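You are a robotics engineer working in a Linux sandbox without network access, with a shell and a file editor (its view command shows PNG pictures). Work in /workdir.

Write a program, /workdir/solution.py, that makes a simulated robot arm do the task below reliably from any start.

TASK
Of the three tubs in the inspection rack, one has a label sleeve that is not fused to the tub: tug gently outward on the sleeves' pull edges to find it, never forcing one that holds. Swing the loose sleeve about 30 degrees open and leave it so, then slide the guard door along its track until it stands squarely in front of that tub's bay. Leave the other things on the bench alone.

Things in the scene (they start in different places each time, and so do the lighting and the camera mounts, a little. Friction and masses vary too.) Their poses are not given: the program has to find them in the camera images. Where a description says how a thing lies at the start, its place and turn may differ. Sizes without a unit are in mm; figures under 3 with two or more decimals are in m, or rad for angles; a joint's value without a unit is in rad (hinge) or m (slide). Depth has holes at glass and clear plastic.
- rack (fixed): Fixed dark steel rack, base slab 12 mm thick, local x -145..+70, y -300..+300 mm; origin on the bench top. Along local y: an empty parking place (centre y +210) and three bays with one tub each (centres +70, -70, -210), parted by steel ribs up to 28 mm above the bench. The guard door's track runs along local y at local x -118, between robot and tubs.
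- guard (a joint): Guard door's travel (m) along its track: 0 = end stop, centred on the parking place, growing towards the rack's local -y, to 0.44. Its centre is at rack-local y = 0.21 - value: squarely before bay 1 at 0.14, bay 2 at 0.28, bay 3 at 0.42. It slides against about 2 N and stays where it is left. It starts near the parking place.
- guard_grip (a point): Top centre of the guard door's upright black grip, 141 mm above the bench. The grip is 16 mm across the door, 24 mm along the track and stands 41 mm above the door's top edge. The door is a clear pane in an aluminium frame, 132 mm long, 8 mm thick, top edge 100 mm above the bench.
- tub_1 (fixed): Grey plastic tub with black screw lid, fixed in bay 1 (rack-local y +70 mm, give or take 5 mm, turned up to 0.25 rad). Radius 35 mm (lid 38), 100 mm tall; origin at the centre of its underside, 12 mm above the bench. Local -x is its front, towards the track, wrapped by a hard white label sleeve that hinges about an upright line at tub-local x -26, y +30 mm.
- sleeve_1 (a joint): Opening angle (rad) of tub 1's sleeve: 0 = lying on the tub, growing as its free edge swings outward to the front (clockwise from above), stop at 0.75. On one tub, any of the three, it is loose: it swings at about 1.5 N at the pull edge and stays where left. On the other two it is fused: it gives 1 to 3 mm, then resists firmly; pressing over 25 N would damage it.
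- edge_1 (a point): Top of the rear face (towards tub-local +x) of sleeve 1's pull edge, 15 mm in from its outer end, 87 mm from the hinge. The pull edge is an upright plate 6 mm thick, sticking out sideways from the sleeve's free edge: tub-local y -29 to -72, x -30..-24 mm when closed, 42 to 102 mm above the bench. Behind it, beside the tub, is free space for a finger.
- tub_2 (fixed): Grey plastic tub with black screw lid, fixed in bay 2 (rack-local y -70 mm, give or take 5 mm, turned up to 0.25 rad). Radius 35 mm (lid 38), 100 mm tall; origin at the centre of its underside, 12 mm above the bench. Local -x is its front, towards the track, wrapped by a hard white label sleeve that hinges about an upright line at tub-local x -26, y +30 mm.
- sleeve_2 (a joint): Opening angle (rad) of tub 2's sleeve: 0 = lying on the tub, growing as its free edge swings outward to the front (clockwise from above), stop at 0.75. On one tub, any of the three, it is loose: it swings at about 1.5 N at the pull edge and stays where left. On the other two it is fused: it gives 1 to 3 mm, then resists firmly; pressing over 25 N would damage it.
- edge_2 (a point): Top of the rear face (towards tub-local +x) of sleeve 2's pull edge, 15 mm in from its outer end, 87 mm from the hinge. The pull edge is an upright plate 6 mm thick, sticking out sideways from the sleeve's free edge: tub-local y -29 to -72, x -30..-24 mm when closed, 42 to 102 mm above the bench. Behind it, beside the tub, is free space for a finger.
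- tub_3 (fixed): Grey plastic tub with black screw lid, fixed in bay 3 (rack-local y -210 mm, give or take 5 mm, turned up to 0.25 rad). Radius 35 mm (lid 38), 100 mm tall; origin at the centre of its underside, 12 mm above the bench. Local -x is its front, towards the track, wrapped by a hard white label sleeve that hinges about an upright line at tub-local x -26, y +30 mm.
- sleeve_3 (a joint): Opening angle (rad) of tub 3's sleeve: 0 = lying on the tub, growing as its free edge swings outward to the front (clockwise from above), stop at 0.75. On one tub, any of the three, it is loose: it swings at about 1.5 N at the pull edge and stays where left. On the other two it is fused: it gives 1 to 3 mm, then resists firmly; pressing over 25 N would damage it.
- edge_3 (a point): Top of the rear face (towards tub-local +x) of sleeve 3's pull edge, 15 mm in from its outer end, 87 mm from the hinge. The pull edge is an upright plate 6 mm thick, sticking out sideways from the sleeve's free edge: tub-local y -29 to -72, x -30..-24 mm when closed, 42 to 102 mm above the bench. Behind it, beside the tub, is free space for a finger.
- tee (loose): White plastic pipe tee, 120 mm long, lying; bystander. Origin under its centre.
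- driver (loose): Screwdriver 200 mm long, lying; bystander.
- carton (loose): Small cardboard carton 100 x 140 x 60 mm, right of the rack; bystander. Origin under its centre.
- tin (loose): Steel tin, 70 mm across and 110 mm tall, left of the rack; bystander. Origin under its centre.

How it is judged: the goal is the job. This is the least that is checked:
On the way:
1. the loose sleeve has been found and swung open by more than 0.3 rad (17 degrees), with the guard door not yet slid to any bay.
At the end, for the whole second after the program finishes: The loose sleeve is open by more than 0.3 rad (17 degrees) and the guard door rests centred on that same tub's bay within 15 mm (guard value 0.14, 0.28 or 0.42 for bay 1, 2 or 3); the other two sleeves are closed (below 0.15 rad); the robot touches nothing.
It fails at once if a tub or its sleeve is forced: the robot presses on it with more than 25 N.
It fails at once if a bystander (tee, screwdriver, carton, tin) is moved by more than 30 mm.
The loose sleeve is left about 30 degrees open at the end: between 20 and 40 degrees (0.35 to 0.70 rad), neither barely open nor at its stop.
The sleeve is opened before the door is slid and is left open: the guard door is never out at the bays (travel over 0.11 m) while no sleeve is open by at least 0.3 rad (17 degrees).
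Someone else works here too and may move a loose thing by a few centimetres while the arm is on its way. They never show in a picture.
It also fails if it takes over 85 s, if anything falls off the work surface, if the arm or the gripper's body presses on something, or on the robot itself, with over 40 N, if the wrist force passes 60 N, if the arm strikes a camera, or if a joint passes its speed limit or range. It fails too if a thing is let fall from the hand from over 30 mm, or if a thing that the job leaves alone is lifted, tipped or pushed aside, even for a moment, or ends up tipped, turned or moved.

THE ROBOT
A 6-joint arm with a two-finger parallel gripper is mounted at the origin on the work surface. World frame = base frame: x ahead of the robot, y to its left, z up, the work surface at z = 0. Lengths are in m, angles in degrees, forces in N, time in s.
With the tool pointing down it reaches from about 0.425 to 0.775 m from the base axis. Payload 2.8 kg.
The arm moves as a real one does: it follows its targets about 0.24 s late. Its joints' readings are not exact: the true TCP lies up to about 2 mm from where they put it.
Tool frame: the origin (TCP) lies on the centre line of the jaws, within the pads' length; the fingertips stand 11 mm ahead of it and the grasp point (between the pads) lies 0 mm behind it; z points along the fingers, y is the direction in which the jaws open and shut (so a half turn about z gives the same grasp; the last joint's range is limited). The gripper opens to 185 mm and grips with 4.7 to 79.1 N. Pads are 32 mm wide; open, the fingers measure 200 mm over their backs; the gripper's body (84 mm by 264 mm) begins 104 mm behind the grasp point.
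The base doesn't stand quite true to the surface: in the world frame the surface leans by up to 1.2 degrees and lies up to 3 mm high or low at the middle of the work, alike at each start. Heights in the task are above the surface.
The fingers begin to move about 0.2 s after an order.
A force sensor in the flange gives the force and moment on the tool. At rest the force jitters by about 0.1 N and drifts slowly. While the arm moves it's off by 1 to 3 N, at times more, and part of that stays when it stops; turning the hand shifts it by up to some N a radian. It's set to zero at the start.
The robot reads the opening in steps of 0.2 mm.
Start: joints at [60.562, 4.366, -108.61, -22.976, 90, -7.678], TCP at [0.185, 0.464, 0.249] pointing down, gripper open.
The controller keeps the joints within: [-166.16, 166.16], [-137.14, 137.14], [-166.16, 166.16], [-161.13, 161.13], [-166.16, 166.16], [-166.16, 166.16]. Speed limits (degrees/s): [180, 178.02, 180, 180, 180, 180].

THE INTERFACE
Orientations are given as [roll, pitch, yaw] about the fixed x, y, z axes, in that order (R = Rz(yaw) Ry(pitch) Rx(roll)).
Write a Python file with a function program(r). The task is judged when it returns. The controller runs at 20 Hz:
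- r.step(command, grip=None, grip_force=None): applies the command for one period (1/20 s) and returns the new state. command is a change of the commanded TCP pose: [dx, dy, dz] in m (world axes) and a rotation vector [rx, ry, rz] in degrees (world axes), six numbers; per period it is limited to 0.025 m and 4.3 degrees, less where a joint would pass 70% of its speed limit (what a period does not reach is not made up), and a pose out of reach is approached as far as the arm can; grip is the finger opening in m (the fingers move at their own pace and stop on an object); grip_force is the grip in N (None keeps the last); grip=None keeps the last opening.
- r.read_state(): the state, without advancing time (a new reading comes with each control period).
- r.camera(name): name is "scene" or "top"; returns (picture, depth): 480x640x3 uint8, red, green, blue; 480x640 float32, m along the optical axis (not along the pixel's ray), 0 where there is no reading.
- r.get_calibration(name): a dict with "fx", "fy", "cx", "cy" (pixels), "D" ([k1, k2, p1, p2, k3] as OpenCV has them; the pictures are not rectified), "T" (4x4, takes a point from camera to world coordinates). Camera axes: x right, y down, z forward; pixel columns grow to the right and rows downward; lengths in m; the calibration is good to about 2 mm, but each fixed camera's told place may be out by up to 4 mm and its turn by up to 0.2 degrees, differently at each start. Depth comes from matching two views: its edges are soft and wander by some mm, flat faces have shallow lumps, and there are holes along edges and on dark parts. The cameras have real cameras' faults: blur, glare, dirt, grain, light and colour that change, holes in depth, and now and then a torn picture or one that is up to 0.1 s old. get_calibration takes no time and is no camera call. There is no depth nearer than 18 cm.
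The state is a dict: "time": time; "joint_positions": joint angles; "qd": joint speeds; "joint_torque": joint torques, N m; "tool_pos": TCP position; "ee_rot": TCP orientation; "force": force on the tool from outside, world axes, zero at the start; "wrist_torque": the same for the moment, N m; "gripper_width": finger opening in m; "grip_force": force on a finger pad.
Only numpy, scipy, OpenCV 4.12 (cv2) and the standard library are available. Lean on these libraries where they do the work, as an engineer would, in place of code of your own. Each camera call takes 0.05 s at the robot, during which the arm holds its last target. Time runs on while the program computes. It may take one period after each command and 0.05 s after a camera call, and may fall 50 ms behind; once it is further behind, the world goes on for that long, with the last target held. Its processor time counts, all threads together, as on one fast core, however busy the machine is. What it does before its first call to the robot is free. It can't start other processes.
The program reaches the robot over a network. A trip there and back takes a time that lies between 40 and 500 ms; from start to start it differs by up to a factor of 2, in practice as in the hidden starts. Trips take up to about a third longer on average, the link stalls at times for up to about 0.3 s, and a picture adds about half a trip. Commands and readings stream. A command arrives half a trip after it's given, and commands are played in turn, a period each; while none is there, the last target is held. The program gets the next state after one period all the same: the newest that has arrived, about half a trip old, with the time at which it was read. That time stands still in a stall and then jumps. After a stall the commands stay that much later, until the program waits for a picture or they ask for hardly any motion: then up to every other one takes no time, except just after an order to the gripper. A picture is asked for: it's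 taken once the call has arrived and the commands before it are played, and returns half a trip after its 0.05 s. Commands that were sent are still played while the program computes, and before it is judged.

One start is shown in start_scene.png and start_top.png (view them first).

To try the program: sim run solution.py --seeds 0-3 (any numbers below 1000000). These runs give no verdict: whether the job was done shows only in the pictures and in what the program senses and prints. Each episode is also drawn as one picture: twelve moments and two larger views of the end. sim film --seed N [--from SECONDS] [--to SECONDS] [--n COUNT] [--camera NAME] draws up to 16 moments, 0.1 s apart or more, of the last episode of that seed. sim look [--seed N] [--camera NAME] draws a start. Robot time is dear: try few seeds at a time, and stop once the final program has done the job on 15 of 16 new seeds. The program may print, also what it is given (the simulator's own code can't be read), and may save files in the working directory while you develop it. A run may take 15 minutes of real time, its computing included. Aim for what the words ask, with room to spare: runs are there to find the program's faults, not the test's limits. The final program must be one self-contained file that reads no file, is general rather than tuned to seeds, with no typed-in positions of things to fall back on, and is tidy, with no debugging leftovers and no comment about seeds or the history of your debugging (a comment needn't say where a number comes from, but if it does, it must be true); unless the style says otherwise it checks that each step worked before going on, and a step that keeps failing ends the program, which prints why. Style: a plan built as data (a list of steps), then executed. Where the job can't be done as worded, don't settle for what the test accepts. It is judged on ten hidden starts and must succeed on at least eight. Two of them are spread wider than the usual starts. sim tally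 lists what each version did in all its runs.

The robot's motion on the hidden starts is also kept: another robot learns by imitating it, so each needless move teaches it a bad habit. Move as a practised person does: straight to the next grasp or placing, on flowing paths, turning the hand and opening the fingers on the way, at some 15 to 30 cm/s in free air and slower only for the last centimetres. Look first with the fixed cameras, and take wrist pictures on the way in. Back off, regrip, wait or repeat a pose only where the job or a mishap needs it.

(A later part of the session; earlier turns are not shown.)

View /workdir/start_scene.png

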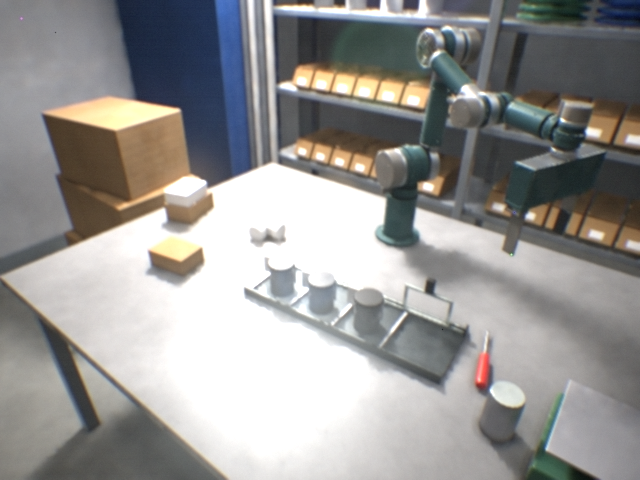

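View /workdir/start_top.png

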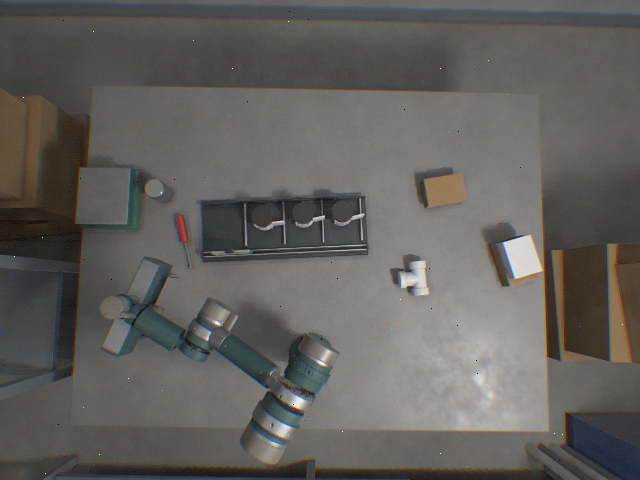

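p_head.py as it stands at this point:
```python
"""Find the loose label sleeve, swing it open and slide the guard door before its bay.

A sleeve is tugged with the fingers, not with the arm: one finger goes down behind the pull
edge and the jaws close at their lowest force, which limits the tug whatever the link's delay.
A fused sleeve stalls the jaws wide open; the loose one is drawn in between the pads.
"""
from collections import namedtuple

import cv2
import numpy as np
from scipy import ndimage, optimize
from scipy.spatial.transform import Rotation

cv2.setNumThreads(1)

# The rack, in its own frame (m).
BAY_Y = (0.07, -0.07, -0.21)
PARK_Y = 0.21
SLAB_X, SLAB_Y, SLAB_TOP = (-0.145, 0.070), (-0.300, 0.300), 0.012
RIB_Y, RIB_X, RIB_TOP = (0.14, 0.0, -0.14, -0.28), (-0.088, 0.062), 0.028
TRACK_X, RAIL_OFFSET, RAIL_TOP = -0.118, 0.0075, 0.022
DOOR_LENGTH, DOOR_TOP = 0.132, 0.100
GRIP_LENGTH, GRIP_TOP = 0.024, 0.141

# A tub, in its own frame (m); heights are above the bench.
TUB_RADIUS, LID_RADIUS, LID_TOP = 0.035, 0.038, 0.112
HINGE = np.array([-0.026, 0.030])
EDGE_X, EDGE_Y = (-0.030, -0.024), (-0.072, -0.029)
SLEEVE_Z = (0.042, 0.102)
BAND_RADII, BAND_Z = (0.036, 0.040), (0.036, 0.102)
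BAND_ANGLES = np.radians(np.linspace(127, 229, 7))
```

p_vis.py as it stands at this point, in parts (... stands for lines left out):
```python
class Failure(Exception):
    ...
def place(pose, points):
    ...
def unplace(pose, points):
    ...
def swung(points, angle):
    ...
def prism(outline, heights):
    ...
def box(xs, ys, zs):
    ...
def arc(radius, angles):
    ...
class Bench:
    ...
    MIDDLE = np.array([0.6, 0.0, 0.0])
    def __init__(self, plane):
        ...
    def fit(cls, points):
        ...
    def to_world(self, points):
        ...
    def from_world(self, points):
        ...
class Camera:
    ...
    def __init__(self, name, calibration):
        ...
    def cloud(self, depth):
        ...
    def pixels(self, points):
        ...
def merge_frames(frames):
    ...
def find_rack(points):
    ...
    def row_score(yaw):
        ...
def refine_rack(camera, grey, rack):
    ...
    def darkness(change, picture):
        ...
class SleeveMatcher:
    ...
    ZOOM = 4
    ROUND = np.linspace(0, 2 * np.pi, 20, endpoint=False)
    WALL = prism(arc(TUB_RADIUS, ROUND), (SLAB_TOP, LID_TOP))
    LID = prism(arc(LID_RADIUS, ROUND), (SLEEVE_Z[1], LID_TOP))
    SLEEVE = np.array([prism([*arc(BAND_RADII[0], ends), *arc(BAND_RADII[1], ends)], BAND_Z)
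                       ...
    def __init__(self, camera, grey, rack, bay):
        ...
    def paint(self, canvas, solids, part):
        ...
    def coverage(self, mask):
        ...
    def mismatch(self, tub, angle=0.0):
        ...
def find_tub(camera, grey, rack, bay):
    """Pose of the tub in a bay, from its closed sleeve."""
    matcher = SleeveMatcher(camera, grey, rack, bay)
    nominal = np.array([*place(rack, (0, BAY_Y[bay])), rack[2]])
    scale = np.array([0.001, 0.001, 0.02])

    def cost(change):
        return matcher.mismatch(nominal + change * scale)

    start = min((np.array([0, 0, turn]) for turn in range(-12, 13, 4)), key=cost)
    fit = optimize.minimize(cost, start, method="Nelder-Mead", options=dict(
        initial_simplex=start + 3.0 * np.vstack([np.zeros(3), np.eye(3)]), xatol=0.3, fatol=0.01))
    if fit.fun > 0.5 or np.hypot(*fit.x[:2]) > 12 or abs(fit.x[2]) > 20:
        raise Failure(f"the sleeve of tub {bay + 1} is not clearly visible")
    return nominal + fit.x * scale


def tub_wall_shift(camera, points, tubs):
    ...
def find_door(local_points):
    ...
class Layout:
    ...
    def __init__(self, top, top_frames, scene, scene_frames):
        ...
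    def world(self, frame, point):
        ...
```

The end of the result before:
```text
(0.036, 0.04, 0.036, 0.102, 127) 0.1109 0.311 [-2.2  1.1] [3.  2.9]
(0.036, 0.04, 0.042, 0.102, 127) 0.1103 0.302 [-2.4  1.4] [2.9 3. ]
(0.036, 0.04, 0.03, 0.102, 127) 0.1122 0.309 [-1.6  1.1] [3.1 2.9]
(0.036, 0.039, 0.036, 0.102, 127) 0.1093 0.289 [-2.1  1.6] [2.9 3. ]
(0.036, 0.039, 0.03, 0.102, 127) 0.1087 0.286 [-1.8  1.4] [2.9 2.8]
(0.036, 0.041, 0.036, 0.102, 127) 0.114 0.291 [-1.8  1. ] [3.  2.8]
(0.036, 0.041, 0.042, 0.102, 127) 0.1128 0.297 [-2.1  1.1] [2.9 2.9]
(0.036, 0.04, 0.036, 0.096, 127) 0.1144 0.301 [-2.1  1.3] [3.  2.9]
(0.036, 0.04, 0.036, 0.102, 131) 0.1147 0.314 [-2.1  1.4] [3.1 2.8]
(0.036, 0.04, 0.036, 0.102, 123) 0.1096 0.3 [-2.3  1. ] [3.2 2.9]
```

```bash
cd /workdir; sed -i 's/BAND_RADII, BAND_Z = (0.036, 0.040), (0.036, 0.102)/BAND_RADII, BAND_Z = (0.036, 0.039), (0.034, 0.102)/; s/-0.118, 0.0075, 0.022/-0.118, 0.0075, 0.026/' p_head.py
sed -i 's/fit.fun > 0.5 or/fit.fun > 0.65 or/' p_vis.py
cat >> p_head.py <<'E'
# The robot (m, rad, s, N).
PERIOD = 0.05
TIP_AHEAD, PAD_WIDTH = 0.011, 0.032
WRIST_LIMIT = np.radians(158)
FAST, LIFT, LOWER, SWING, SLIDE = 0.28, 0.15, 0.08, 0.06, 0.18  # m/s
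TURN_RATE = np.radians(70)
BLEND = np.hanning(9)[1:-1] / np.hanning(9).sum()
BUMP_FORCE = 15.0

# The job (m, rad, N); heights are those of the fingertips.
TUG_ANGLE, OPEN_ANGLE, OPEN_TOLERANCE = 0.21, np.radians(30), np.radians(8)
TUG_FORCE, FIRM_TUG_FORCE, DOOR_FORCE = 4.7, 8.0, 12.0
TUG_OPENING, RELEASE_OPENING, DOOR_OPENING = 0.080, 0.030, 0.070
EDGE_HELD = (0.003, 0.016)
DOOR_HELD = (GRIP_LENGTH - 0.005, GRIP_LENGTH + 0.005)
EDGE_HEIGHT, OVER_TUBS = SLEEVE_Z[1] - 0.020, LID_TOP + 0.028
DOOR_HEIGHT, OVER_DOOR = DOOR_TOP + 0.014, GRIP_TOP + 0.028

E
cat > p_mot.py <<'E'

# ---------------------------------------------------------------- motion

class Arm:
    """Moves the hand, always pointing down. A pose is (x, y, z, yaw) of the TCP in the world."""

    def __init__(self, r):
        self.r = r
        self.state = r.read_state()
        self.target = self.pose()
        x, y, _, yaw = self.target
        self.wrist_offset = np.radians(self.state["joint_positions"][5]) - np.arctan2(y, x) + yaw

    def pose(self):
        return np.array([*self.state["tool_pos"], np.radians(self.state["ee_rot"][2])])

    def width(self):
        return self.state["gripper_width"]

    def step(self, pose, grip=None, force=None):
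        change = pose - self.target
        self.state = self.r.step([*change[:3], 0.0, 0.0, np.degrees(change[3])], grip, force)
        self.target = pose

    def half_turn(self, poses):
        """The half turns to add to these poses' yaw: the least turning that the wrist allows."""
        x, y, _, yaw = np.transpose(poses)
        wrist = np.arctan2(y, x) - yaw + self.wrist_offset
        return min(np.pi * np.arange(-2, 3), key=lambda turn: (
            np.abs(wrist - turn).max() > WRIST_LIMIT, abs(yaw[0] + turn - self.target[3])))

    def follow(self, legs, grip=None, grip_at=0):
        """Flow through legs of (pose, speed), rounding the corners; order grip on leg grip_at."""
        poses, times = [self.target], [0.0]
        for pose, speed in legs:
            change = pose - poses[-1]
            times.append(times[-1] + max(np.linalg.norm(change[:3]) / speed,
                                         abs(change[3]) / TURN_RATE, 1e-3))
            poses.append(pose)
        margin = len(BLEND) - 1
        ticks = np.arange(1 - margin, np.ceil(times[-1] / PERIOD) + margin + 1) * PERIOD
        path = np.column_stack([np.convolve(np.interp(ticks, times, axis), BLEND, "valid")
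                                for axis in np.transpose(poses)])
        for k, pose in enumerate(path):
            self.step(pose, grip if k * PERIOD >= times[grip_at] else None)
            if np.linalg.norm(self.state["force"]) > BUMP_FORCE:
                raise Failure("the hand met something")

    def wait(self, done, timeout, complaint):
        for _ in range(round(timeout / PERIOD)):
            if done():
                return
            self.step(self.target)
        raise Failure(complaint)

    def arrive(self, tolerance=0.004):
        self.wait(lambda: np.linalg.norm((self.pose() - self.target)[:3]) < tolerance,
                  2.0, "the hand did not reach its target")

    def close(self, force):
        """Close the jaws and return the opening at which they come to rest."""
        start, readings = self.width(), {}

        def at_rest():
            now = self.state["time"]
            readings[now] = self.width()
            earlier = [width for time, width in readings.items() if time < now - 0.19]
            return earlier and self.width() < start - 0.003 and earlier[-1] - self.width() < 0.0007

        self.step(self.target, 0.0, force)
        self.wait(at_rest, 5.0, "the jaws did not close")
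        return self.width()

    def release(self, opening):
        """Open the jaws; returns as soon as they are off what they held."""
        free = min(self.width() + 0.002, opening - 0.002)
        self.step(self.target, opening)
        self.wait(lambda: self.width() > free, 3.0, "the jaws did not open")


# ---------------------------------------------------------------- the job

def within(value, limits):
    return limits[0] < value < limits[1]


class Job:
    """The steps of the job and what they have found out so far."""

    def __init__(self, r):
        self.top, self.scene = (Camera(name, r.get_calibration(name)) for name in ("top", "scene"))
        self.r = r
        self.arm = Arm(r)
        self.layout = None
        self.loose_bay = None
        self.sleeve_angle = 0.0
        self.sleeve_turn = self.door_turn = 0.0

    def searching(self):
        return self.loose_bay is None

    def hand_pose(self, frame, xy, height, yaw):
        position = self.layout.world(frame, (*xy, height + TIP_AHEAD))
        return np.array([*position, frame[2] + yaw])

    def edge_pose(self, bay, angle, height=EDGE_HEIGHT):
        """The jaws square across the pull edge of a sleeve that is open by angle."""
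        middle = swung((np.mean(EDGE_X), EDGE_Y[0] + PAD_WIDTH / 4), angle)
        return self.hand_pose(self.layout.tubs[bay], middle, height,
                              np.pi / 2 - angle + self.sleeve_turn)

    def door_pose(self, y, height=DOOR_HEIGHT):
        """The jaws along the track, so that closing them centres the door on the hand."""
        return self.hand_pose(self.layout.rack, (TRACK_X, y), height, self.door_turn)

    def way_to(self, pose, clear_height):
        """Legs up to a clear height, across and down onto pose."""
        level = self.layout.bench.to_world(np.array([*pose[:2], clear_height + TIP_AHEAD]))[2]
        up, over = self.arm.target.copy(), pose.copy()
        up[2], over[2] = max(up[2], level), level
        return [(up, LIFT), (over, FAST), (pose, LOWER)]

    def survey(self):
        top_frames = [self.r.camera("top") for _ in range(3)]
        self.layout = Layout(self.top, top_frames, self.scene, [self.r.camera("scene")])
        self.sleeve_turn += self.arm.half_turn(
            [self.edge_pose(bay, angle) for bay in range(len(BAY_Y))
             for angle in (TUG_ANGLE, OPEN_ANGLE)])

    def draw_edge(self, bay, angle, force, clear_height):
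        """Straddle a pull edge and close the jaws on where it would be at angle."""
        self.arm.follow(self.way_to(self.edge_pose(bay, angle), clear_height), TUG_OPENING)
        self.arm.arrive(0.012)
        width = self.arm.close(force)
        if width <= EDGE_HELD[0]:
            raise Failure("the jaws missed the pull edge")
        return within(width, EDGE_HELD)

    def tug(self, bay, force):
        if self.draw_edge(bay, TUG_ANGLE, force, OVER_TUBS):
            self.loose_bay, self.sleeve_angle = bay, TUG_ANGLE
            print(f"Sleeve {bay + 1} is loose.")
        else:
            print(f"Sleeve {bay + 1} holds.")
            self.arm.release(TUG_OPENING)

    def swing(self):
        if self.searching():
            raise Failure("none of the sleeves gave way")
        angles = np.linspace(self.sleeve_angle, OPEN_ANGLE, 6)[1:]
        self.arm.follow([(self.edge_pose(self.loose_bay, angle), SWING) for angle in angles])
        self.arm.arrive()
        if not within(self.arm.width(), EDGE_HELD):
            raise Failure("the pull edge slipped from the jaws")
        self.sleeve_angle = OPEN_ANGLE
        self.arm.release(RELEASE_OPENING)

    def take_door(self):
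        y = self.layout.door_y - 0.004  # closing then draws the door away from its end stop
        self.door_turn += self.arm.half_turn(
            [self.door_pose(y), self.door_pose(BAY_Y[self.loose_bay])])
        self.arm.follow(self.way_to(self.door_pose(y), OVER_DOOR), DOOR_OPENING, grip_at=1)
        self.arm.arrive(0.012)
        if not within(self.arm.close(DOOR_FORCE), DOOR_HELD):
            raise Failure("the jaws are not on the door's grip")

    def check_sleeve(self):
        grey, _ = merge_frames([self.r.camera("top")])
        matcher = SleeveMatcher(self.top, grey, self.layout.rack, self.loose_bay)
        angles = np.arange(0, 0.76, 0.025)
        costs = [matcher.mismatch(self.layout.tubs[self.loose_bay], angle) for angle in angles]
        print(f"The sleeve is {np.degrees(angles[np.argmin(costs)]):.0f} degrees open.", min(costs))

    def slide_door(self):
        self.arm.follow([(self.door_pose(BAY_Y[self.loose_bay]), SLIDE)])
        self.arm.arrive(0.002)
        if not within(self.arm.width(), DOOR_HELD):
            raise Failure("the door's grip slipped from the jaws")

    def withdraw(self):
        self.arm.release(DOOR_OPENING)
        self.arm.follow([(self.door_pose(BAY_Y[self.loose_bay], OVER_DOOR + 0.01), LIFT)])
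        self.arm.arrive(0.01)


def program(r):
    job = Job(r)
    r.job = job
    job.survey()
    for bay in range(3):
        if job.searching():
            job.tug(bay, TUG_FORCE)
    job.swing(); job.take_door(); job.check_sleeve(); job.slide_door(); job.withdraw()
E
cat > wrap.py <<'E'

_program=program
import pickle, traceback
class Rec:
    def __init__(s,r):s.r=r;s.log=[];s.pics=[];s.cmd=np.zeros(6);s.g=None
    def step(s,c,grip=None,grip_force=None):
        st=s.r.step(c,grip,grip_force);s.cmd=s.cmd+c
        if grip is not None:s.g=grip
        s.log.append((s.cmd,s.g,st));return st
    def read_state(s):return s.r.read_state()
    def get_calibration(s,n):return s.r.get_calibration(n)
    def camera(s,n):
        p=s.r.camera(n);s.pics.append((n,len(s.log),p));return p
def program(r):
    R=Rec(r);s0=r.read_state()
    try:_program(R)
    except Exception:print(traceback.format_exc())
    n=len(R.log);print('end time',r.read_state()['time'])
    # development only: clear the view and photograph the result
    st=r.read_state();p=np.array(st['tool_pos']);d=np.array([0.35,0.45,0.33])-p
    for _ in range(8):r.step([0,0,.01,0,0,0])
    d[2]-=.08
    N=int(np.linalg.norm(d)/.018)+1
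    for _ in range(N):r.step([*(d/N),0,0,0])
    for _ in range(6):r.step([0]*6)
    end={k:[r.camera(k) for _ in range(3 if k=='top' else 1)] for k in('top','scene')}
    cal={k:r.get_calibration(k) for k in('top','scene')}
    key=int(abs(np.array(cal['top']['T'])[0,3])*1e7);print('key',key)
    pickle.dump(dict(log=R.log,pics=R.pics,end=end,cal=cal,s0=s0),open(f'/workdir/data/r{key}.pkl','wb'))
E
cat p_head.py p_vis.py p_mot.py wrap.py > dev.py; sim run dev.py --seeds 0
```

```text
seed 0: ran (14.09 s, 0.33 s of it while the program computed)
  peaks (forces smoothed over 0.04 s; joint_speed as a share of its limit): {'wrist_N': 24.05, 'joint_speed': 0.5}
  printed:
    Sleeve 1 is loose.
    The sleeve is 29 degrees open. 0.47324573480127036
    Traceback (most recent call last):
      File "/workdir/dev.py", line 534, in program
        try:_program(R)
            ~~~~~~~~^^^
      File "/workdir/dev.py", line 518, in program
        job.swing(); job.take_door(); job.check_sleeve(); job.slide_door(); job.withdraw()
                                                          ~~~~~~~~~~~~~~^^
      File "/workdir/dev.py", line 500, in slide_door
        self.arm.follow([(self.door_pose(BAY_Y[self.loose_bay]), SLIDE)])
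        ~~~~~~~~~~~~~~~^^^^^^^^^^^^^^^^^^^^^^^^^^^^^^^^^^^^^^^^^^^^^^^^^^
      File "/workdir/dev.py", line 372, in follow
        raise Failure("the hand met something")
    program.Failure: the hand met something
    
    end time 10.2833
    key 2315248
seed 0 drawn, picture: /workdir/pics/film_7_0.png
1 run
```

View /workdir/pics/film_7_0.png

```bash
cd /workdir; cat > lg.py <<'E'
import pickle,sys,numpy as np
np.set_printoptions(suppress=True,linewidth=200,precision=1,floatmode='fixed')
d=pickle.load(open(f'data/r{sys.argv[1]}.pkl','rb'));p0=d['s0']['tool_pos']
a,b=(float(x) for x in sys.argv[2:4])
for c,g,s in d['log']:
    if a<=s['time']<=b:print(f"{s['time']:.2f}",(p0+c[:3])*1e3,f"{c[5]+d['s0']['ee_rot'][2]:.1f}",s['tool_pos']*1e3,s['ee_rot'],'F',s['force'],g,f"{s['gripper_width']*1e3:.1f} {s['grip_force']:.1f}", s['joint_positions'][[2,5]])
E
python3 lg.py 2315248 2.8 11
```

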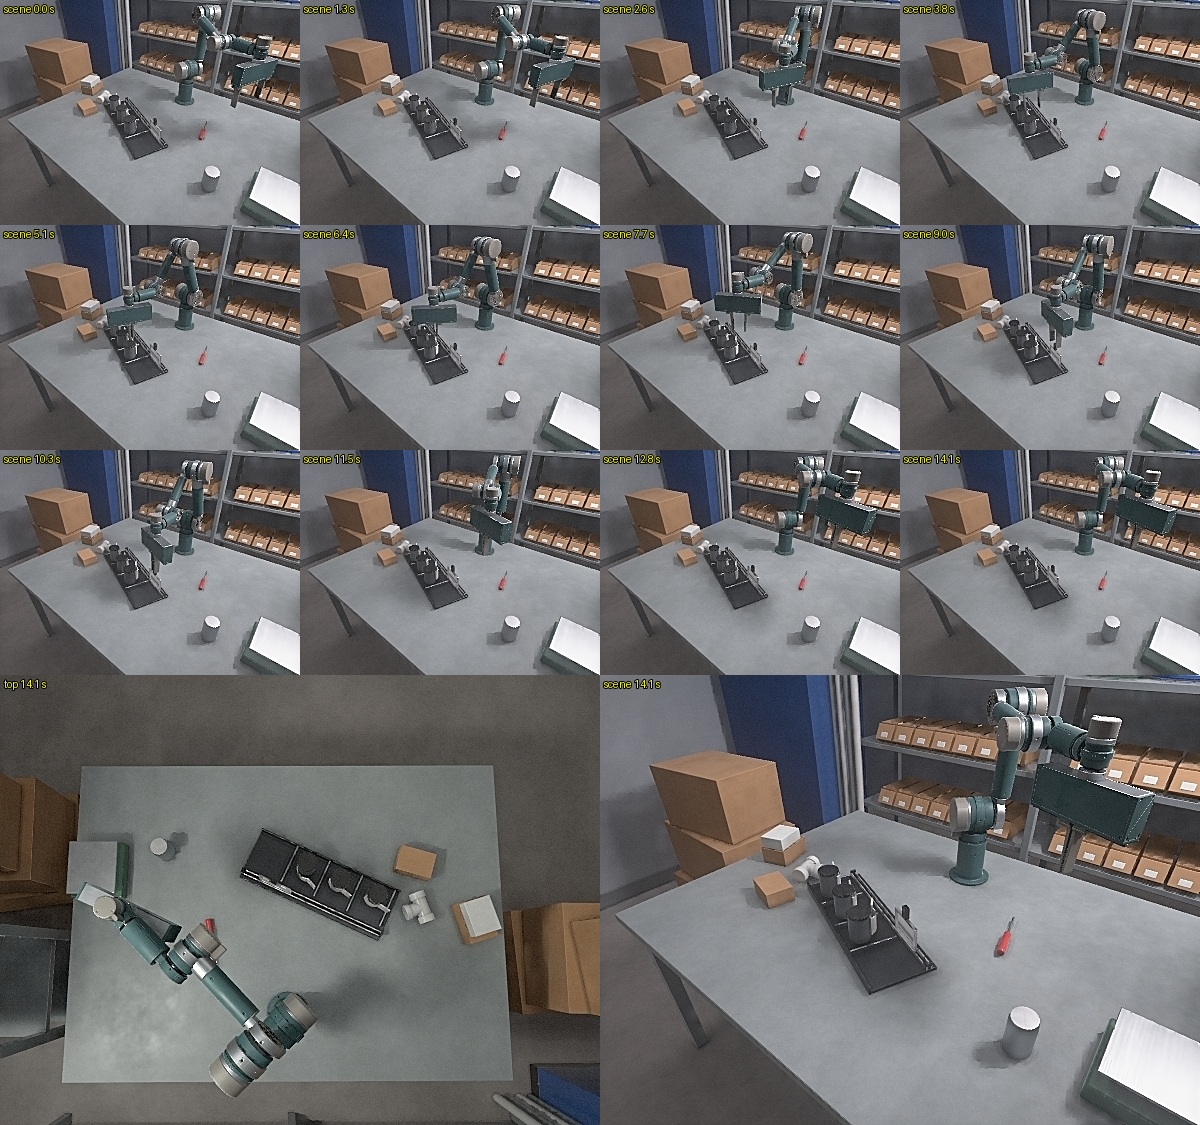

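```text
2.83 [424.4  26.5 177.5] 62.1 [386.9  98.5 191.2] [179.9  -0.1  63.1] F [0.2 0.9 0.5] 0.08 80.0 0.0 [-133.3  -58.4]
2.87 [431.1  14.3 175.5] 61.9 [391.3  88.4 188.5] [180.0  -0.0  62.9] F [ 0.3 -0.9 -0.2] 0.08 80.0 0.0 [-133.3  -59.8]
2.92 [437.7   2.2 173.5] 61.7 [397.4  76.3 186.0] [-179.9    0.0   62.8] F [ 1.9  0.3 -0.9] 0.08 80.0 0.0 [-133.0  -61.4]
2.97 [444.4 -10.0 171.5] 61.6 [404.0  64.2 184.1] [-179.9    0.0   62.6] F [1.2 0.8 0.8] 0.08 80.0 0.0 [-132.7  -63.0]
3.02 [451.0 -22.1 169.6] 61.4 [410.7  52.2 182.3] [-179.9    0.0   62.4] F [-0.3 -2.4  1.5] 0.08 80.0 0.0 [-132.2  -64.5]
3.08 [457.7 -34.3 167.6] 61.2 [418.5  38.1 180.1] [-179.9    0.0   62.2] F [0.8 1.7 1.0] 0.08 80.0 0.0 [-131.5  -66.2]
3.12 [464.4 -46.5 165.6] 61.0 [425.1  26.0 178.2] [-179.9    0.0   62.0] F [ 0.7  0.3 -0.7] 0.08 80.0 0.0 [-130.9  -67.6]
3.17 [471.0 -58.6 163.6] 60.9 [430.6  15.9 176.6] [-179.9    0.0   61.9] F [ 0.0  0.1 -1.1] 0.08 80.0 0.0 [-130.3  -68.7]
3.23 [477.7 -70.8 161.7] 60.7 [438.3   1.8 174.4] [-179.9    0.0   61.7] F [ 0.5 -1.5  0.6] 0.08 80.0 0.0 [-129.4  -70.2]
3.27 [484.2 -82.8 159.6] 60.5 [443.9  -8.3 172.8] [-179.9    0.0   61.6] F [ 1.1 -0.0  1.0] 0.08 80.0 0.0 [-128.7  -71.3]
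3.32 [490.4 -94.1 157.5] 60.4 [450.5 -20.4 170.9] [-179.9    0.0   61.4] F [ 1.9 -2.1 -0.2] 0.08 80.0 0.0 [-127.7  -72.5]
3.37 [ 495.6 -103.5  155.1] 60.2 [457.1 -32.5 168.9] [-179.9    0.0   61.2] F [ 0.5 -1.5 -0.3] 0.08 80.0 0.0 [-126.7  -73.7]
3.42 [ 499.3 -110.3  152.2] 60.1 [463.7 -44.6 167.0] [-179.9    0.0   61.0] F [-1.0 -0.4  0.8] 0.08 80.0 0.0 [-125.6  -74.8]
3.47 [ 501.3 -114.1  148.8] 60.1 [470.3 -56.6 165.1] [-179.9    0.0   60.9] F [0.6 0.1 0.1] 0.08 80.0 0.0 [-124.5  -75.8]
3.52 [ 502.2 -115.6  145.1] 60.1 [476.7 -68.2 163.1] [-179.9    0.0   60.7] F [ 2.0  0.4 -1.1] 0.08 80.0 0.0 [-123.3  -76.8]
3.58 [ 502.4 -115.9  141.2] 60.1 [483.5 -80.6 160.5] [-179.9    0.0   60.5] F [ 1.7 -1.4 -0.2] 0.08 80.0 0.0 [-122.0  -77.8]
3.62 [ 502.4 -115.9  137.2] 60.1 [487.6 -88.4 158.5] [-180.0    0.0   60.4] F [ 0.9 -1.6 -1.4] 0.08 80.0 0.0 [-121.3  -78.4]
3.67 [ 502.4 -115.9  133.2] 60.1 [491.7 -96.1 155.7] [-180.0    0.0   60.2] F [ 1.0 -1.2 -0.1] 0.08 80.0 0.0 [-120.6  -79.0]
3.73 [ 502.4 -115.9  129.2] 60.1 [ 495.1 -102.8  152.0] [-180.0    0.0   60.1] F [ 0.5 -1.2  0.1] 0.08 80.0 0.0 [-120.1  -79.4]
3.77 [ 502.4 -115.9  125.2] 60.1 [ 496.8 -106.2  149.2] [-180.0    0.0   60.1] F [ 1.4 -1.3  0.5] 0.08 80.0 0.0 [-119.9  -79.7]
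3.82 [ 502.4 -115.9  121.2] 60.1 [ 498.4 -109.1  145.5] [-180.0    0.0   60.1] F [ 2.2 -0.8  0.1] 0.08 80.0 0.0 [-119.9  -79.9]
3.87 [ 502.4 -115.9  117.2] 60.1 [ 500.1 -111.2  142.1] [179.9  -0.0  60.1] F [ 1.2 -0.2 -0.6] 0.08 80.0 0.0 [-119.9  -80.1]
3.92 [ 502.4 -115.9  113.2] 60.1 [ 502.5 -113.2  138.8] [179.8  -0.0  60.1] F [ 0.7  0.1 -0.2] 0.08 80.0 0.0 [-119.9  -80.2]
3.98 [ 502.4 -115.9  109.2] 60.1 [ 504.1 -114.4  135.6] [179.6  -0.1  60.1] F [ 1.2 -0.5  0.6] 0.08 80.0 0.0 [-120.0  -80.3]
4.02 [ 502.4 -115.9  105.3] 60.1 [ 504.5 -114.9  132.2] [179.6  -0.1  60.1] F [0.8 0.8 1.0] 0.08 80.0 0.0 [-120.2  -80.3]
4.07 [ 502.4 -115.9  101.8] 60.1 [ 504.3 -115.1  127.8] [179.7  -0.1  60.1] F [ 1.0 -0.3  1.2] 0.08 80.0 0.0 [-120.5  -80.4]
4.12 [ 502.4 -115.9   99.1] 60.1 [ 504.2 -115.2  123.5] [179.7  -0.0  60.1] F [ 1.6 -1.1  0.1] 0.08 80.0 0.0 [-120.9  -80.4]
4.17 [ 502.4 -115.9   97.4] 60.1 [ 504.2 -115.4  119.4] [179.8  -0.0  60.1] F [ 0.9 -1.0  0.0] 0.08 80.0 0.0 [-121.2  -80.4]
4.22 [ 502.4 -115.9   96.6] 60.1 [ 504.2 -115.5  114.8] [179.8  -0.0  60.1] F [ 1.7 -1.0  0.5] 0.08 80.0 0.0 [-121.5  -80.4]
4.27 [ 502.4 -115.9   96.4] 60.1 [ 504.1 -115.5  111.6] [179.8  -0.0  60.1] F [ 1.7 -1.0  0.3] 0.08 80.0 0.0 [-121.7  -80.4]
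4.33 [ 502.4 -115.9   96.3] 60.1 [ 503.7 -115.4  107.3] [179.9  -0.0  60.1] F [ 0.4 -0.1 -0.5] 0.08 80.0 0.0 [-122.1  -80.4]
4.37 [ 502.4 -115.9   96.3] 60.1 [ 503.3 -115.4  104.7] [179.9  -0.0  60.1] F [ 0.2 -0.1 -1.2] 0.0 80.0 0.0 [-122.3  -80.4]
4.42 [ 502.4 -115.9   96.3] 60.1 [ 503.0 -115.4  102.2] [180.0  -0.0  60.1] F [ 0.3  0.2 -0.6] 0.0 80.0 0.0 [-122.4  -80.4]
4.47 [ 502.4 -115.9   96.3] 60.1 [ 502.8 -115.4  100.5] [-180.0    0.0   60.1] F [ 1.1  0.2 -0.8] 0.0 80.0 0.0 [-122.6  -80.4]
4.52 [ 502.4 -115.9   96.3] 60.1 [ 502.8 -115.4   99.4] [-180.0    0.0   60.1] F [ 1.1 -0.3 -0.3] 0.0 80.0 0.0 [-122.7  -80.4]
4.57 [ 502.4 -115.9   96.3] 60.1 [ 502.8 -115.5   98.8] [180.0  -0.0  60.1] F [ 1.3 -0.2 -0.0] 0.0 80.0 0.0 [-122.7  -80.4]
4.62 [ 502.4 -115.9   96.3] 60.1 [ 502.9 -115.5   98.4] [180.0  -0.0  60.1] F [ 0.8 -0.4  0.1] 0.0 77.8 0.0 [-122.8  -80.4]
4.67 [ 502.4 -115.9   96.3] 60.1 [ 502.9 -115.6   98.2] [180.0  -0.0  60.1] F [ 0.8 -0.6 -0.1] 0.0 71.1 0.0 [-122.8  -80.4]
4.72 [ 502.4 -115.9   96.3] 60.1 [ 502.9 -115.6   98.0] [179.9  -0.0  60.1] F [ 1.0 -0.1  0.2] 0.0 61.0 0.0 [-122.8  -80.4]
4.78 [ 502.4 -115.9   96.3] 60.1 [ 502.9 -115.6   97.8] [179.9  -0.0  60.1] F [ 2.0 -0.8 -0.6] 0.0 52.1 1.2 [-122.8  -80.4]
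4.83 [ 502.4 -115.9   96.3] 60.1 [ 503.0 -115.9   97.9] [179.9  -0.0  60.0] F [ 1.3 -3.1 -0.0] 0.0 42.7 1.0 [-122.8  -80.4]
4.88 [ 502.4 -115.9   96.3] 60.1 [ 503.0 -116.0   97.8] [179.9  -0.0  60.0] F [ 1.4 -3.2  0.4] 0.0 33.4 0.9 [-122.8  -80.4]
4.92 [ 502.4 -115.9   96.3] 60.1 [ 503.0 -116.0   97.7] [179.9  -0.0  60.0] F [ 1.4 -2.7  0.4] 0.0 24.0 0.9 [-122.8  -80.4]
4.97 [ 502.4 -115.9   96.3] 60.1 [ 503.0 -116.0   97.7] [179.9  -0.0  60.0] F [ 1.5 -2.4  0.6] 0.0 16.1 0.8 [-122.8  -80.4]
5.03 [ 502.4 -115.9   96.3] 60.1 [ 503.0 -116.0   97.6] [179.9  -0.0  60.0] F [ 1.1 -2.3  1.1] 0.0 6.3 8.2 [-122.8  -80.4]
5.07 [ 502.4 -115.9   96.3] 60.1 [ 503.0 -116.0   97.6] [179.9  -0.0  60.0] F [ 1.2 -2.8  1.6] 0.0 6.3 4.7 [-122.8  -80.4]
5.12 [ 502.4 -115.9   96.3] 60.1 [ 503.0 -116.0   97.6] [179.9  -0.0  60.0] F [ 0.9 -2.8  1.8] 0.0 6.3 4.7 [-122.8  -80.4]
5.17 [ 502.4 -115.9   96.3] 60.1 [ 503.0 -116.0   97.6] [179.9  -0.0  60.0] F [ 1.0 -2.9  2.2] 0.0 6.3 4.7 [-122.8  -80.4]
5.22 [ 502.4 -115.9   96.3] 60.1 [ 503.0 -116.0   97.6] [179.9  -0.0  60.0] F [ 1.0 -2.9  2.7] 0.0 6.3 4.7 [-122.8  -80.4]
5.27 [ 502.3 -115.9   96.3] 60.0 [ 502.9 -116.0   97.6] [179.9  -0.0  60.0] F [ 1.6 -3.2  3.0] 0.0 6.3 4.7 [-122.8  -80.4]
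5.33 [ 501.8 -115.6   96.3] 59.7 [ 502.9 -116.0   97.6] [179.9  -0.0  60.0] F [ 2.2 -3.3  3.0] 0.0 6.3 4.7 [-122.8  -80.4]
5.37 [ 500.9 -115.0   96.3] 59.0 [ 502.9 -116.0   97.6] [179.9  -0.0  60.0] F [ 2.4 -3.3  3.4] 0.0 6.3 4.7 [-122.9  -80.4]
5.42 [ 499.3 -114.0   96.3] 57.9 [ 502.9 -116.0   97.6] [179.9  -0.0  60.0] F [ 2.1 -3.4  3.9] 0.0 6.3 4.7 [-122.9  -80.4]
5.47 [ 497.3 -112.5   96.3] 56.3 [ 502.8 -116.0   97.5] [179.9  -0.0  60.0] F [ 2.0 -3.4  5.7] 0.0 6.3 4.7 [-122.9  -80.4]
5.53 [ 494.9 -110.9   96.3] 54.6 [ 502.7 -115.9   97.5] [179.9  -0.0  59.8] F [ 2.2 -3.7  8.4] 0.0 6.3 4.7 [-122.9  -80.2]
5.57 [ 492.5 -109.1   96.3] 52.7 [ 502.6 -115.9   97.4] [179.9  -0.0  59.4] F [ 2.7 -3.3 10.2] 0.0 6.1 4.7 [-123.0  -79.9]
5.62 [ 490.2 -107.2   96.3] 50.9 [ 501.8 -115.5   96.8] [179.9  -0.0  58.8] F [ 4.1 -0.2  9.3] 0.0 6.1 4.7 [-123.2  -79.2]
5.67 [ 487.9 -105.2   96.3] 49.1 [ 500.3 -114.9   96.2] [180.0  -0.0  57.8] F [6.9 1.0 8.7] 0.0 6.1 4.7 [-123.4  -78.2]
5.72 [ 485.7 -103.2   96.3] 47.3 [ 498.6 -113.9   95.8] [-180.0   -0.0   56.6] F [ 7.0 -0.0  8.1] 0.0 6.1 4.7 [-123.8  -77.0]
5.77 [ 483.7 -101.3   96.3] 45.5 [ 496.7 -112.7   95.7] [-179.9   -0.0   55.2] F [7.4 0.9 7.5] 0.0 6.1 4.7 [-124.2  -75.6]
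5.82 [482.0 -99.6  96.3] 44.1 [ 494.7 -111.2   95.7] [-179.9   -0.1   53.7] F [7.4 1.0 7.2] 0.0 6.1 4.7 [-124.7  -74.0]
5.87 [480.8 -98.3  96.3] 43.0 [ 492.6 -109.5   95.7] [-179.9   -0.1   52.1] F [8.4 0.5 6.7] 0.0 6.1 4.7 [-125.1  -72.3]
5.92 [480.1 -97.6  96.3] 42.4 [ 490.2 -107.4   95.7] [-179.9   -0.1   50.2] F [9.2 1.2 7.3] 0.0 6.3 4.7 [-125.7  -70.2]
5.97 [479.8 -97.3  96.3] 42.1 [ 488.5 -105.8   95.6] [-179.9   -0.1   48.8] F [10.1  1.3  7.1] 0.0 6.3 4.7 [-126.1  -68.8]
6.02 [479.7 -97.2  96.3] 42.1 [ 486.6 -104.0   95.6] [-179.9   -0.1   47.3] F [9.3 2.1 5.6] 0.0 6.3 4.7 [-126.5  -67.2]
6.07 [479.7 -97.2  96.3] 42.1 [ 485.0 -102.3   95.6] [-179.9   -0.1   46.0] F [10.1  2.7  5.3] 0.0 6.3 4.7 [-126.9  -65.8]
6.12 [479.7 -97.2  96.3] 42.1 [ 483.7 -100.9   95.6] [-179.9   -0.1   44.9] F [10.3  2.5  4.3] 0.0 6.3 4.7 [-127.2  -64.6]
6.17 [479.7 -97.2  96.3] 42.1 [482.5 -99.8  95.6] [-179.9   -0.1   44.0] F [10.2  1.6  5.0] 0.0 6.5 4.7 [-127.5  -63.6]
6.22 [479.7 -97.2  96.3] 42.1 [481.9 -99.2  95.5] [-179.8   -0.1   43.5] F [10.7  0.4  4.3] 0.03 6.5 4.7 [-127.7  -63.0]
6.27 [479.7 -97.2  96.3] 42.1 [481.3 -98.7  95.5] [-179.8   -0.1   43.1] F [10.4  0.9  3.6] 0.03 6.5 4.7 [-127.8  -62.5]
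6.33 [479.7 -97.2  96.3] 42.1 [481.0 -98.3  95.5] [-179.8   -0.1   42.7] F [11.2  1.7  4.0] 0.03 6.5 4.7 [-127.9  -62.2]
6.37 [479.7 -97.2  96.3] 42.1 [480.8 -98.1  95.5] [-179.8   -0.1   42.5] F [11.6  1.9  3.5] 0.03 6.5 4.7 [-127.9  -62.0]
6.42 [479.7 -97.2  96.3] 42.1 [480.6 -97.9  95.5] [-179.8   -0.1   42.4] F [11.5  1.9  3.2] 0.03 6.5 4.7 [-128.0  -61.8]
6.47 [479.7 -97.2  96.3] 42.1 [480.0 -97.9  95.0] [-179.8   -0.0   42.3] F [ 3.7 -1.6 -1.1] 0.03 8.5 0.0 [-128.0  -61.7]
6.52 [479.7 -97.2  96.3] 42.1 [479.2 -97.5  94.5] [-179.7    0.0   42.2] F [ 2.8 -1.4 -0.9] 0.03 15.3 0.0 [-128.1  -61.6]
6.58 [479.7 -97.2  96.5] 42.1 [478.7 -97.5  94.3] [-179.7    0.1   42.1] F [ 3.2 -1.7 -0.2] 0.03 24.6 0.0 [-128.2  -61.5]
6.62 [479.7 -97.2  97.8] 42.1 [478.8 -97.6  94.7] [-179.7    0.1   42.1] F [ 3.3 -1.6  0.2] 0.03 28.1 0.0 [-128.2  -61.5]
6.67 [479.7 -97.2 100.6] 42.1 [479.0 -97.5  95.2] [-179.8    0.0   42.1] F [ 3.6 -1.4  0.3] 0.03 29.4 0.0 [-128.2  -61.5]
6.72 [479.7 -97.2 105.3] 42.1 [479.2 -97.4  95.7] [-179.9    0.0   42.1] F [ 3.7 -1.5  0.0] 0.03 29.6 0.0 [-128.2  -61.4]
6.77 [479.7 -97.2 111.5] 42.1 [479.4 -97.3  96.3] [-179.9   -0.0   42.1] F [ 3.7 -1.6 -0.3] 0.03 29.9 0.0 [-128.2  -61.4]
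6.82 [479.7 -97.2 118.8] 42.1 [478.9 -97.0  96.8] [-179.9    0.0   42.1] F [ 3.7 -1.6 -0.6] 0.03 29.9 0.0 [-128.2  -61.4]
6.87 [479.7 -97.2 126.3] 42.1 [477.7 -96.4  97.4] [-179.7    0.1   42.1] F [ 3.3 -1.1 -0.3] 0.03 30.1 0.0 [-128.2  -61.4]
6.92 [479.7 -97.2 133.8] 42.1 [476.6 -95.9  99.2] [-179.6    0.2   42.1] F [ 2.2 -1.0 -0.9] 0.03 30.1 0.0 [-128.1  -61.4]
6.97 [479.7 -97.2 141.3] 42.1 [476.6 -95.8 102.9] [-179.6    0.2   42.1] F [ 3.0 -1.5 -1.1] 0.03 30.1 0.0 [-127.8  -61.4]
7.03 [479.7 -97.2 148.8] 42.1 [477.2 -95.9 109.0] [-179.6    0.2   42.1] F [ 3.6 -2.2 -1.0] 0.03 30.1 0.0 [-127.2  -61.4]
7.07 [479.7 -97.2 156.3] 42.1 [477.6 -96.0 113.9] [-179.7    0.2   42.1] F [ 2.9 -1.5 -0.1] 0.03 30.1 0.0 [-126.8  -61.4]
7.12 [479.7 -97.0 163.6] 42.0 [477.9 -96.1 121.4] [-179.7    0.1   42.1] F [ 2.8 -0.8  0.8] 0.03 30.1 0.0 [-126.2  -61.4]
7.17 [479.9 -95.9 170.2] 41.6 [478.1 -96.2 127.1] [-179.7    0.1   42.1] F [ 3.7 -0.1  1.3] 0.07 30.1 0.0 [-125.6  -61.4]
7.22 [480.2 -93.2 175.4] 40.5 [478.3 -96.2 134.1] [-179.8    0.1   42.1] F [ 3.1 -0.5 -0.8] 0.07 30.1 0.0 [-125.0  -61.4]
7.28 [480.8 -88.4 178.8] 38.6 [478.5 -96.2 142.4] [-179.8    0.1   42.1] F [ 3.4 -2.0 -1.1] 0.07 30.1 0.0 [-124.1  -61.3]
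7.33 [481.6 -81.6 180.5] 35.9 [478.7 -96.0 149.6] [-179.8    0.1   41.9] F [ 4.3 -1.5 -0.3] 0.07 30.1 0.0 [-123.4  -61.1]
7.37 [482.5 -73.4 181.1] 32.7 [479.0 -95.5 155.4] [-179.9    0.1   41.6] F [ 4.0 -1.7  0.3] 0.07 30.1 0.0 [-122.8  -60.8]
7.42 [483.6 -64.6 181.2] 29.2 [479.4 -94.1 161.8] [-179.9    0.0   40.9] F [ 2.5 -2.1  0.5] 0.07 32.0 0.0 [-122.2  -59.9]
7.47 [484.6 -55.8 181.2] 25.7 [479.9 -91.6 167.4] [-180.0   -0.0   39.8] F [ 3.2 -1.7  0.2] 0.07 38.8 0.0 [-121.6  -58.5]
7.52 [485.7 -46.9 181.2] 22.2 [480.5 -87.7 171.7] [180.0  -0.0  38.2] F [ 4.2 -2.6  0.4] 0.07 47.3 0.0 [-121.2  -56.4]
7.57 [486.7 -38.0 181.2] 18.7 [481.1 -82.5 174.9] [180.0  -0.0  36.1] F [ 4.5 -2.4 -0.5] 0.07 56.5 0.0 [-120.9  -53.7]
7.62 [487.8 -29.2 181.2] 15.2 [481.8 -76.2 177.0] [-180.0   -0.0   33.6] F [ 4.3 -3.1 -0.5] 0.07 64.7 0.0 [-120.7  -50.5]
7.67 [488.8 -20.3 181.2] 11.7 [482.5 -69.0 178.3] [-180.0    0.0   30.8] F [ 3.5 -2.8 -1.1] 0.07 68.2 0.0 [-120.5  -46.9]
7.72 [489.9 -11.4 181.2] 8.2 [483.2 -61.3 179.1] [-179.9    0.0   27.8] F [ 4.8 -2.7 -0.5] 0.07 69.3 0.0 [-120.4  -43.0]
7.77 [490.9  -2.6 181.2] 4.7 [484.1 -53.3 179.6] [-179.9    0.1   24.7] F [ 4.5 -3.0  0.1] 0.07 69.8 0.0 [-120.4  -38.9]
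7.83 [492.0   6.3 181.2] 1.2 [485.2 -43.5 180.0] [-179.9    0.1   20.9] F [ 6.0 -3.1 -0.8] 0.07 70.0 0.0 [-120.3  -33.9]
7.87 [493.0  15.2 181.2] -2.3 [486.0 -36.4 180.3] [-179.9    0.1   18.1] F [ 6.3 -4.2  0.8] 0.07 70.0 0.0 [-120.2  -30.3]
7.92 [494.1  24.0 181.2] -5.8 [487.0 -27.8 180.8] [-179.9    0.1   14.7] F [ 5.7 -2.2  1.1] 0.07 70.0 0.0 [-120.1  -25.9]
7.97 [495.2  32.9 181.2] -9.3 [488.2 -19.1 181.6] [-180.0    0.0   11.3] F [ 6.2 -5.2  0.2] 0.07 70.0 0.0 [-119.9  -21.4]
8.03 [496.2  41.8 181.2] -12.8 [489.5  -8.9 182.6] [180.0  -0.1   7.3] F [ 6.3 -5.6 -1.4] 0.07 70.0 0.0 [-119.8  -16.2]
8.07 [497.2  50.5 181.1] -16.2 [490.5  -1.6 183.2] [180.0  -0.2   4.4] F [ 5.7 -4.9  0.1] 0.07 70.0 0.0 [-119.6  -12.4]
8.12 [498.2  58.5 180.7] -19.4 [491.6   7.2 183.5] [180.0  -0.2   0.9] F [ 5.9 -6.5  0.8] 0.07 70.0 0.0 [-119.4   -7.9]
8.17 [499.0  65.0 179.7] -22.0 [492.7  16.0 183.5] [-180.0   -0.2   -2.6] F [ 5.1 -7.5  0.5] 0.07 70.0 0.0 [-119.2   -3.4]
8.22 [499.5  69.5 177.7] -23.7 [493.7  24.8 183.5] [-180.0   -0.2   -6.0] F [ 5.7 -6.9  0.5] 0.07 70.0 0.0 [-118.9    1.1]
8.27 [499.8  71.9 174.8] -24.7 [494.7  33.4 183.5] [-180.0   -0.2   -9.4] F [ 7.6 -8.2 -0.4] 0.07 70.0 0.0 [-118.6    5.5]
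8.32 [499.9  72.8 171.2] -25.0 [495.9  43.0 183.2] [-179.9   -0.2  -13.1] F [  7.2 -11.0   1.5] 0.07 70.0 0.0 [-118.3   10.4]
8.37 [499.9  73.0 167.3] -25.1 [496.3  49.3 182.6] [-179.9   -0.1  -15.5] F [  6.4 -10.5   0.2] 0.07 70.0 0.0 [-118.2   13.5]
8.42 [499.9  73.0 163.3] -25.1 [496.3  55.8 180.9] [-180.0    0.0  -18.0] F [ 6.0 -9.2  0.7] 0.07 70.0 0.0 [-118.0   16.7]
8.47 [499.9  73.0 159.3] -25.1 [496.6  61.7 178.7] [180.0   0.1 -20.2] F [ 5.7 -9.8  0.1] 0.07 70.0 0.0 [-118.0   19.6]
8.52 [499.9  73.0 155.3] -25.1 [497.7  64.9 177.5] [-180.0    0.0  -21.4] F [ 5.9 -8.8 -0.2] 0.07 70.0 0.0 [-118.0   21.2]
8.57 [499.9  73.0 151.3] -25.1 [499.4  67.7 176.2] [-179.9   -0.2  -22.5] F [  7.5 -10.1  -0.1] 0.07 70.0 0.0 [-118.0   22.6]
8.62 [499.9  73.0 147.3] -25.1 [500.7  69.7 174.0] [-179.8   -0.3  -23.3] F [  7.2 -11.5   0.2] 0.07 70.0 0.0 [-118.2   23.6]
8.67 [499.9  73.0 143.3] -25.1 [501.2  70.9 170.8] [-179.8   -0.3  -23.9] F [  6.7 -11.0  -0.1] 0.07 70.0 0.0 [-118.5   24.3]
8.72 [499.9  73.0 139.3] -25.1 [501.1  71.9 165.8] [-179.8   -0.3  -24.3] F [  7.8 -10.3   1.2] 0.07 70.0 0.0 [-118.9   24.9]
8.78 [499.9  73.0 135.4] -25.1 [500.8  72.3 161.1] [-179.9   -0.2  -24.6] F [  8.6 -10.6   0.0] 0.07 70.0 0.0 [-119.4   25.2]
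8.82 [499.9  73.0 131.9] -25.1 [500.5  72.6 156.4] [-179.9   -0.1  -24.8] F [  6.6 -10.0  -1.5] 0.07 70.0 0.0 [-119.8   25.4]
8.88 [499.9  73.0 129.2] -25.1 [500.3  72.8 152.1] [-180.0   -0.1  -24.9] F [  6.4 -10.5  -1.0] 0.07 70.0 0.0 [-120.2   25.5]
8.92 [499.9  73.0 127.4] -25.1 [500.3  72.9 148.7] [-180.0   -0.0  -24.9] F [  6.3 -10.6   0.7] 0.07 70.0 0.0 [-120.5   25.6]
8.97 [499.9  73.0 126.5] -25.1 [500.3  73.0 144.2] [-180.0   -0.0  -25.0] F [  6.6 -11.8   0.9] 0.07 70.0 0.0 [-121.0   25.7]
9.03 [499.9  73.0 126.3] -25.1 [500.3  73.1 140.5] [-180.0   -0.0  -25.0] F [  6.4 -11.1   0.7] 0.07 70.0 0.0 [-121.3   25.7]
9.07 [499.9  73.0 126.2] -25.1 [500.3  73.1 137.6] [-180.0   -0.0  -25.1] F [  5.9 -11.3   0.1] 0.07 70.0 0.0 [-121.6   25.8]
9.12 [499.9  73.0 126.2] -25.1 [500.1  73.2 134.5] [-180.0    0.0  -25.1] F [  6.2 -11.2   0.0] 0.0 70.0 0.0 [-121.9   25.8]
9.18 [499.9  73.0 126.2] -25.1 [499.9  73.1 131.7] [180.0   0.0 -25.1] F [  6.7 -10.6  -0.2] 0.0 70.0 0.0 [-122.1   25.8]
9.22 [499.9  73.0 126.2] -25.1 [499.9  73.1 130.3] [180.0   0.1 -25.1] F [  6.4 -11.2  -0.4] 0.0 70.0 0.0 [-122.2   25.8]
9.27 [499.9  73.0 126.2] -25.1 [500.0  73.2 129.3] [180.0   0.0 -25.1] F [  7.1 -10.6   0.3] 0.0 70.0 0.0 [-122.3   25.8]
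9.32 [499.9  73.0 126.2] -25.1 [500.1  73.2 128.6] [180.0   0.0 -25.1] F [  6.8 -10.6   0.1] 0.0 70.0 0.0 [-122.4   25.8]
9.37 [499.9  73.0 126.2] -25.1 [500.2  73.3 128.2] [180.0  -0.0 -25.1] F [  7.1 -10.5   0.2] 0.0 67.8 0.0 [-122.4   25.8]
9.43 [499.9  73.0 126.2] -25.1 [500.3  73.3 128.0] [-180.0   -0.0  -25.1] F [  6.8 -10.5   0.5] 0.0 59.7 0.0 [-122.5   25.8]
9.45 [499.9  73.0 126.2] -25.1 [500.3  73.3 127.9] [-180.0   -0.0  -25.1] F [  6.8 -10.5   0.3] 0.0 55.6 0.0 [-122.5   25.8]
9.45 [499.9  73.0 126.2] -25.1 [500.3  73.3 127.9] [-180.0   -0.0  -25.1] F [  6.8 -10.5   0.3] 0.0 55.6 0.0 [-122.5   25.8]
9.57 [499.9  73.0 126.2] -25.1 [500.3  73.4 127.5] [-180.0   -0.0  -25.1] F [  8.8 -12.4  -1.5] 0.0 32.7 3.2 [-122.5   25.8]
9.62 [499.9  73.0 126.2] -25.1 [500.4  73.4 127.5] [-180.0   -0.1  -25.1] F [  4.4 -13.0   3.8] 0.0 24.2 15.4 [-122.5   25.8]
9.68 [499.9  73.0 126.2] -25.1 [500.4  73.4 127.5] [-180.0   -0.1  -25.1] F [  4.0 -10.8   4.6] 0.0 24.0 12.0 [-122.5   25.8]
9.72 [499.9  73.0 126.2] -25.1 [500.4  73.4 127.5] [-180.0   -0.1  -25.1] F [  4.0 -10.7   4.1] 0.0 24.0 12.0 [-122.5   25.8]
9.77 [499.9  73.0 126.2] -25.1 [500.4  73.4 127.5] [-180.0   -0.1  -25.1] F [  3.9 -10.7   4.3] 0.0 24.0 12.0 [-122.5   25.8]
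9.82 [499.9  73.0 126.2] -25.1 [500.4  73.4 127.5] [-180.0   -0.1  -25.1] F [  4.2 -10.8   4.1] 0.0 24.0 12.0 [-122.5   25.8]
10.04 [499.8  72.7 126.2] -25.1 [500.4  73.4 127.5] [-180.0   -0.1  -25.1] F [  1.8 -10.7   9.0] 0.0 24.0 12.0 [-122.5   25.8]
10.09 [499.2  71.3 126.2] -25.1 [500.4  73.4 127.5] [-180.0   -0.1  -25.1] F [  1.8 -10.7   9.0] 0.0 24.0 12.0 [-122.5   25.8]
10.13 [497.7  68.3 126.3] -25.1 [500.4  73.4 127.5] [-180.0   -0.1  -25.1] F [  2.0 -10.9   8.8] 0.0 24.0 12.0 [-122.5   25.8]
10.18 [495.3  63.2 126.4] -25.1 [500.4  73.4 127.5] [-180.0   -0.1  -25.1] F [  1.9 -10.7   8.7] 0.0 24.0 12.0 [-122.5   25.8]
10.23 [492.1  56.4 126.5] -25.1 [500.4  73.4 127.5] [-180.0   -0.1  -25.1] F [  2.9 -10.6   9.7] 0.0 24.0 12.0 [-122.6   25.8]
10.28 [488.5  48.5 126.6] -25.1 [500.4  73.4 127.5] [-180.0   -0.1  -25.1] F [ 5.9 -9.6 11.7] 0.0 24.0 12.0 [-122.6   25.8]
```

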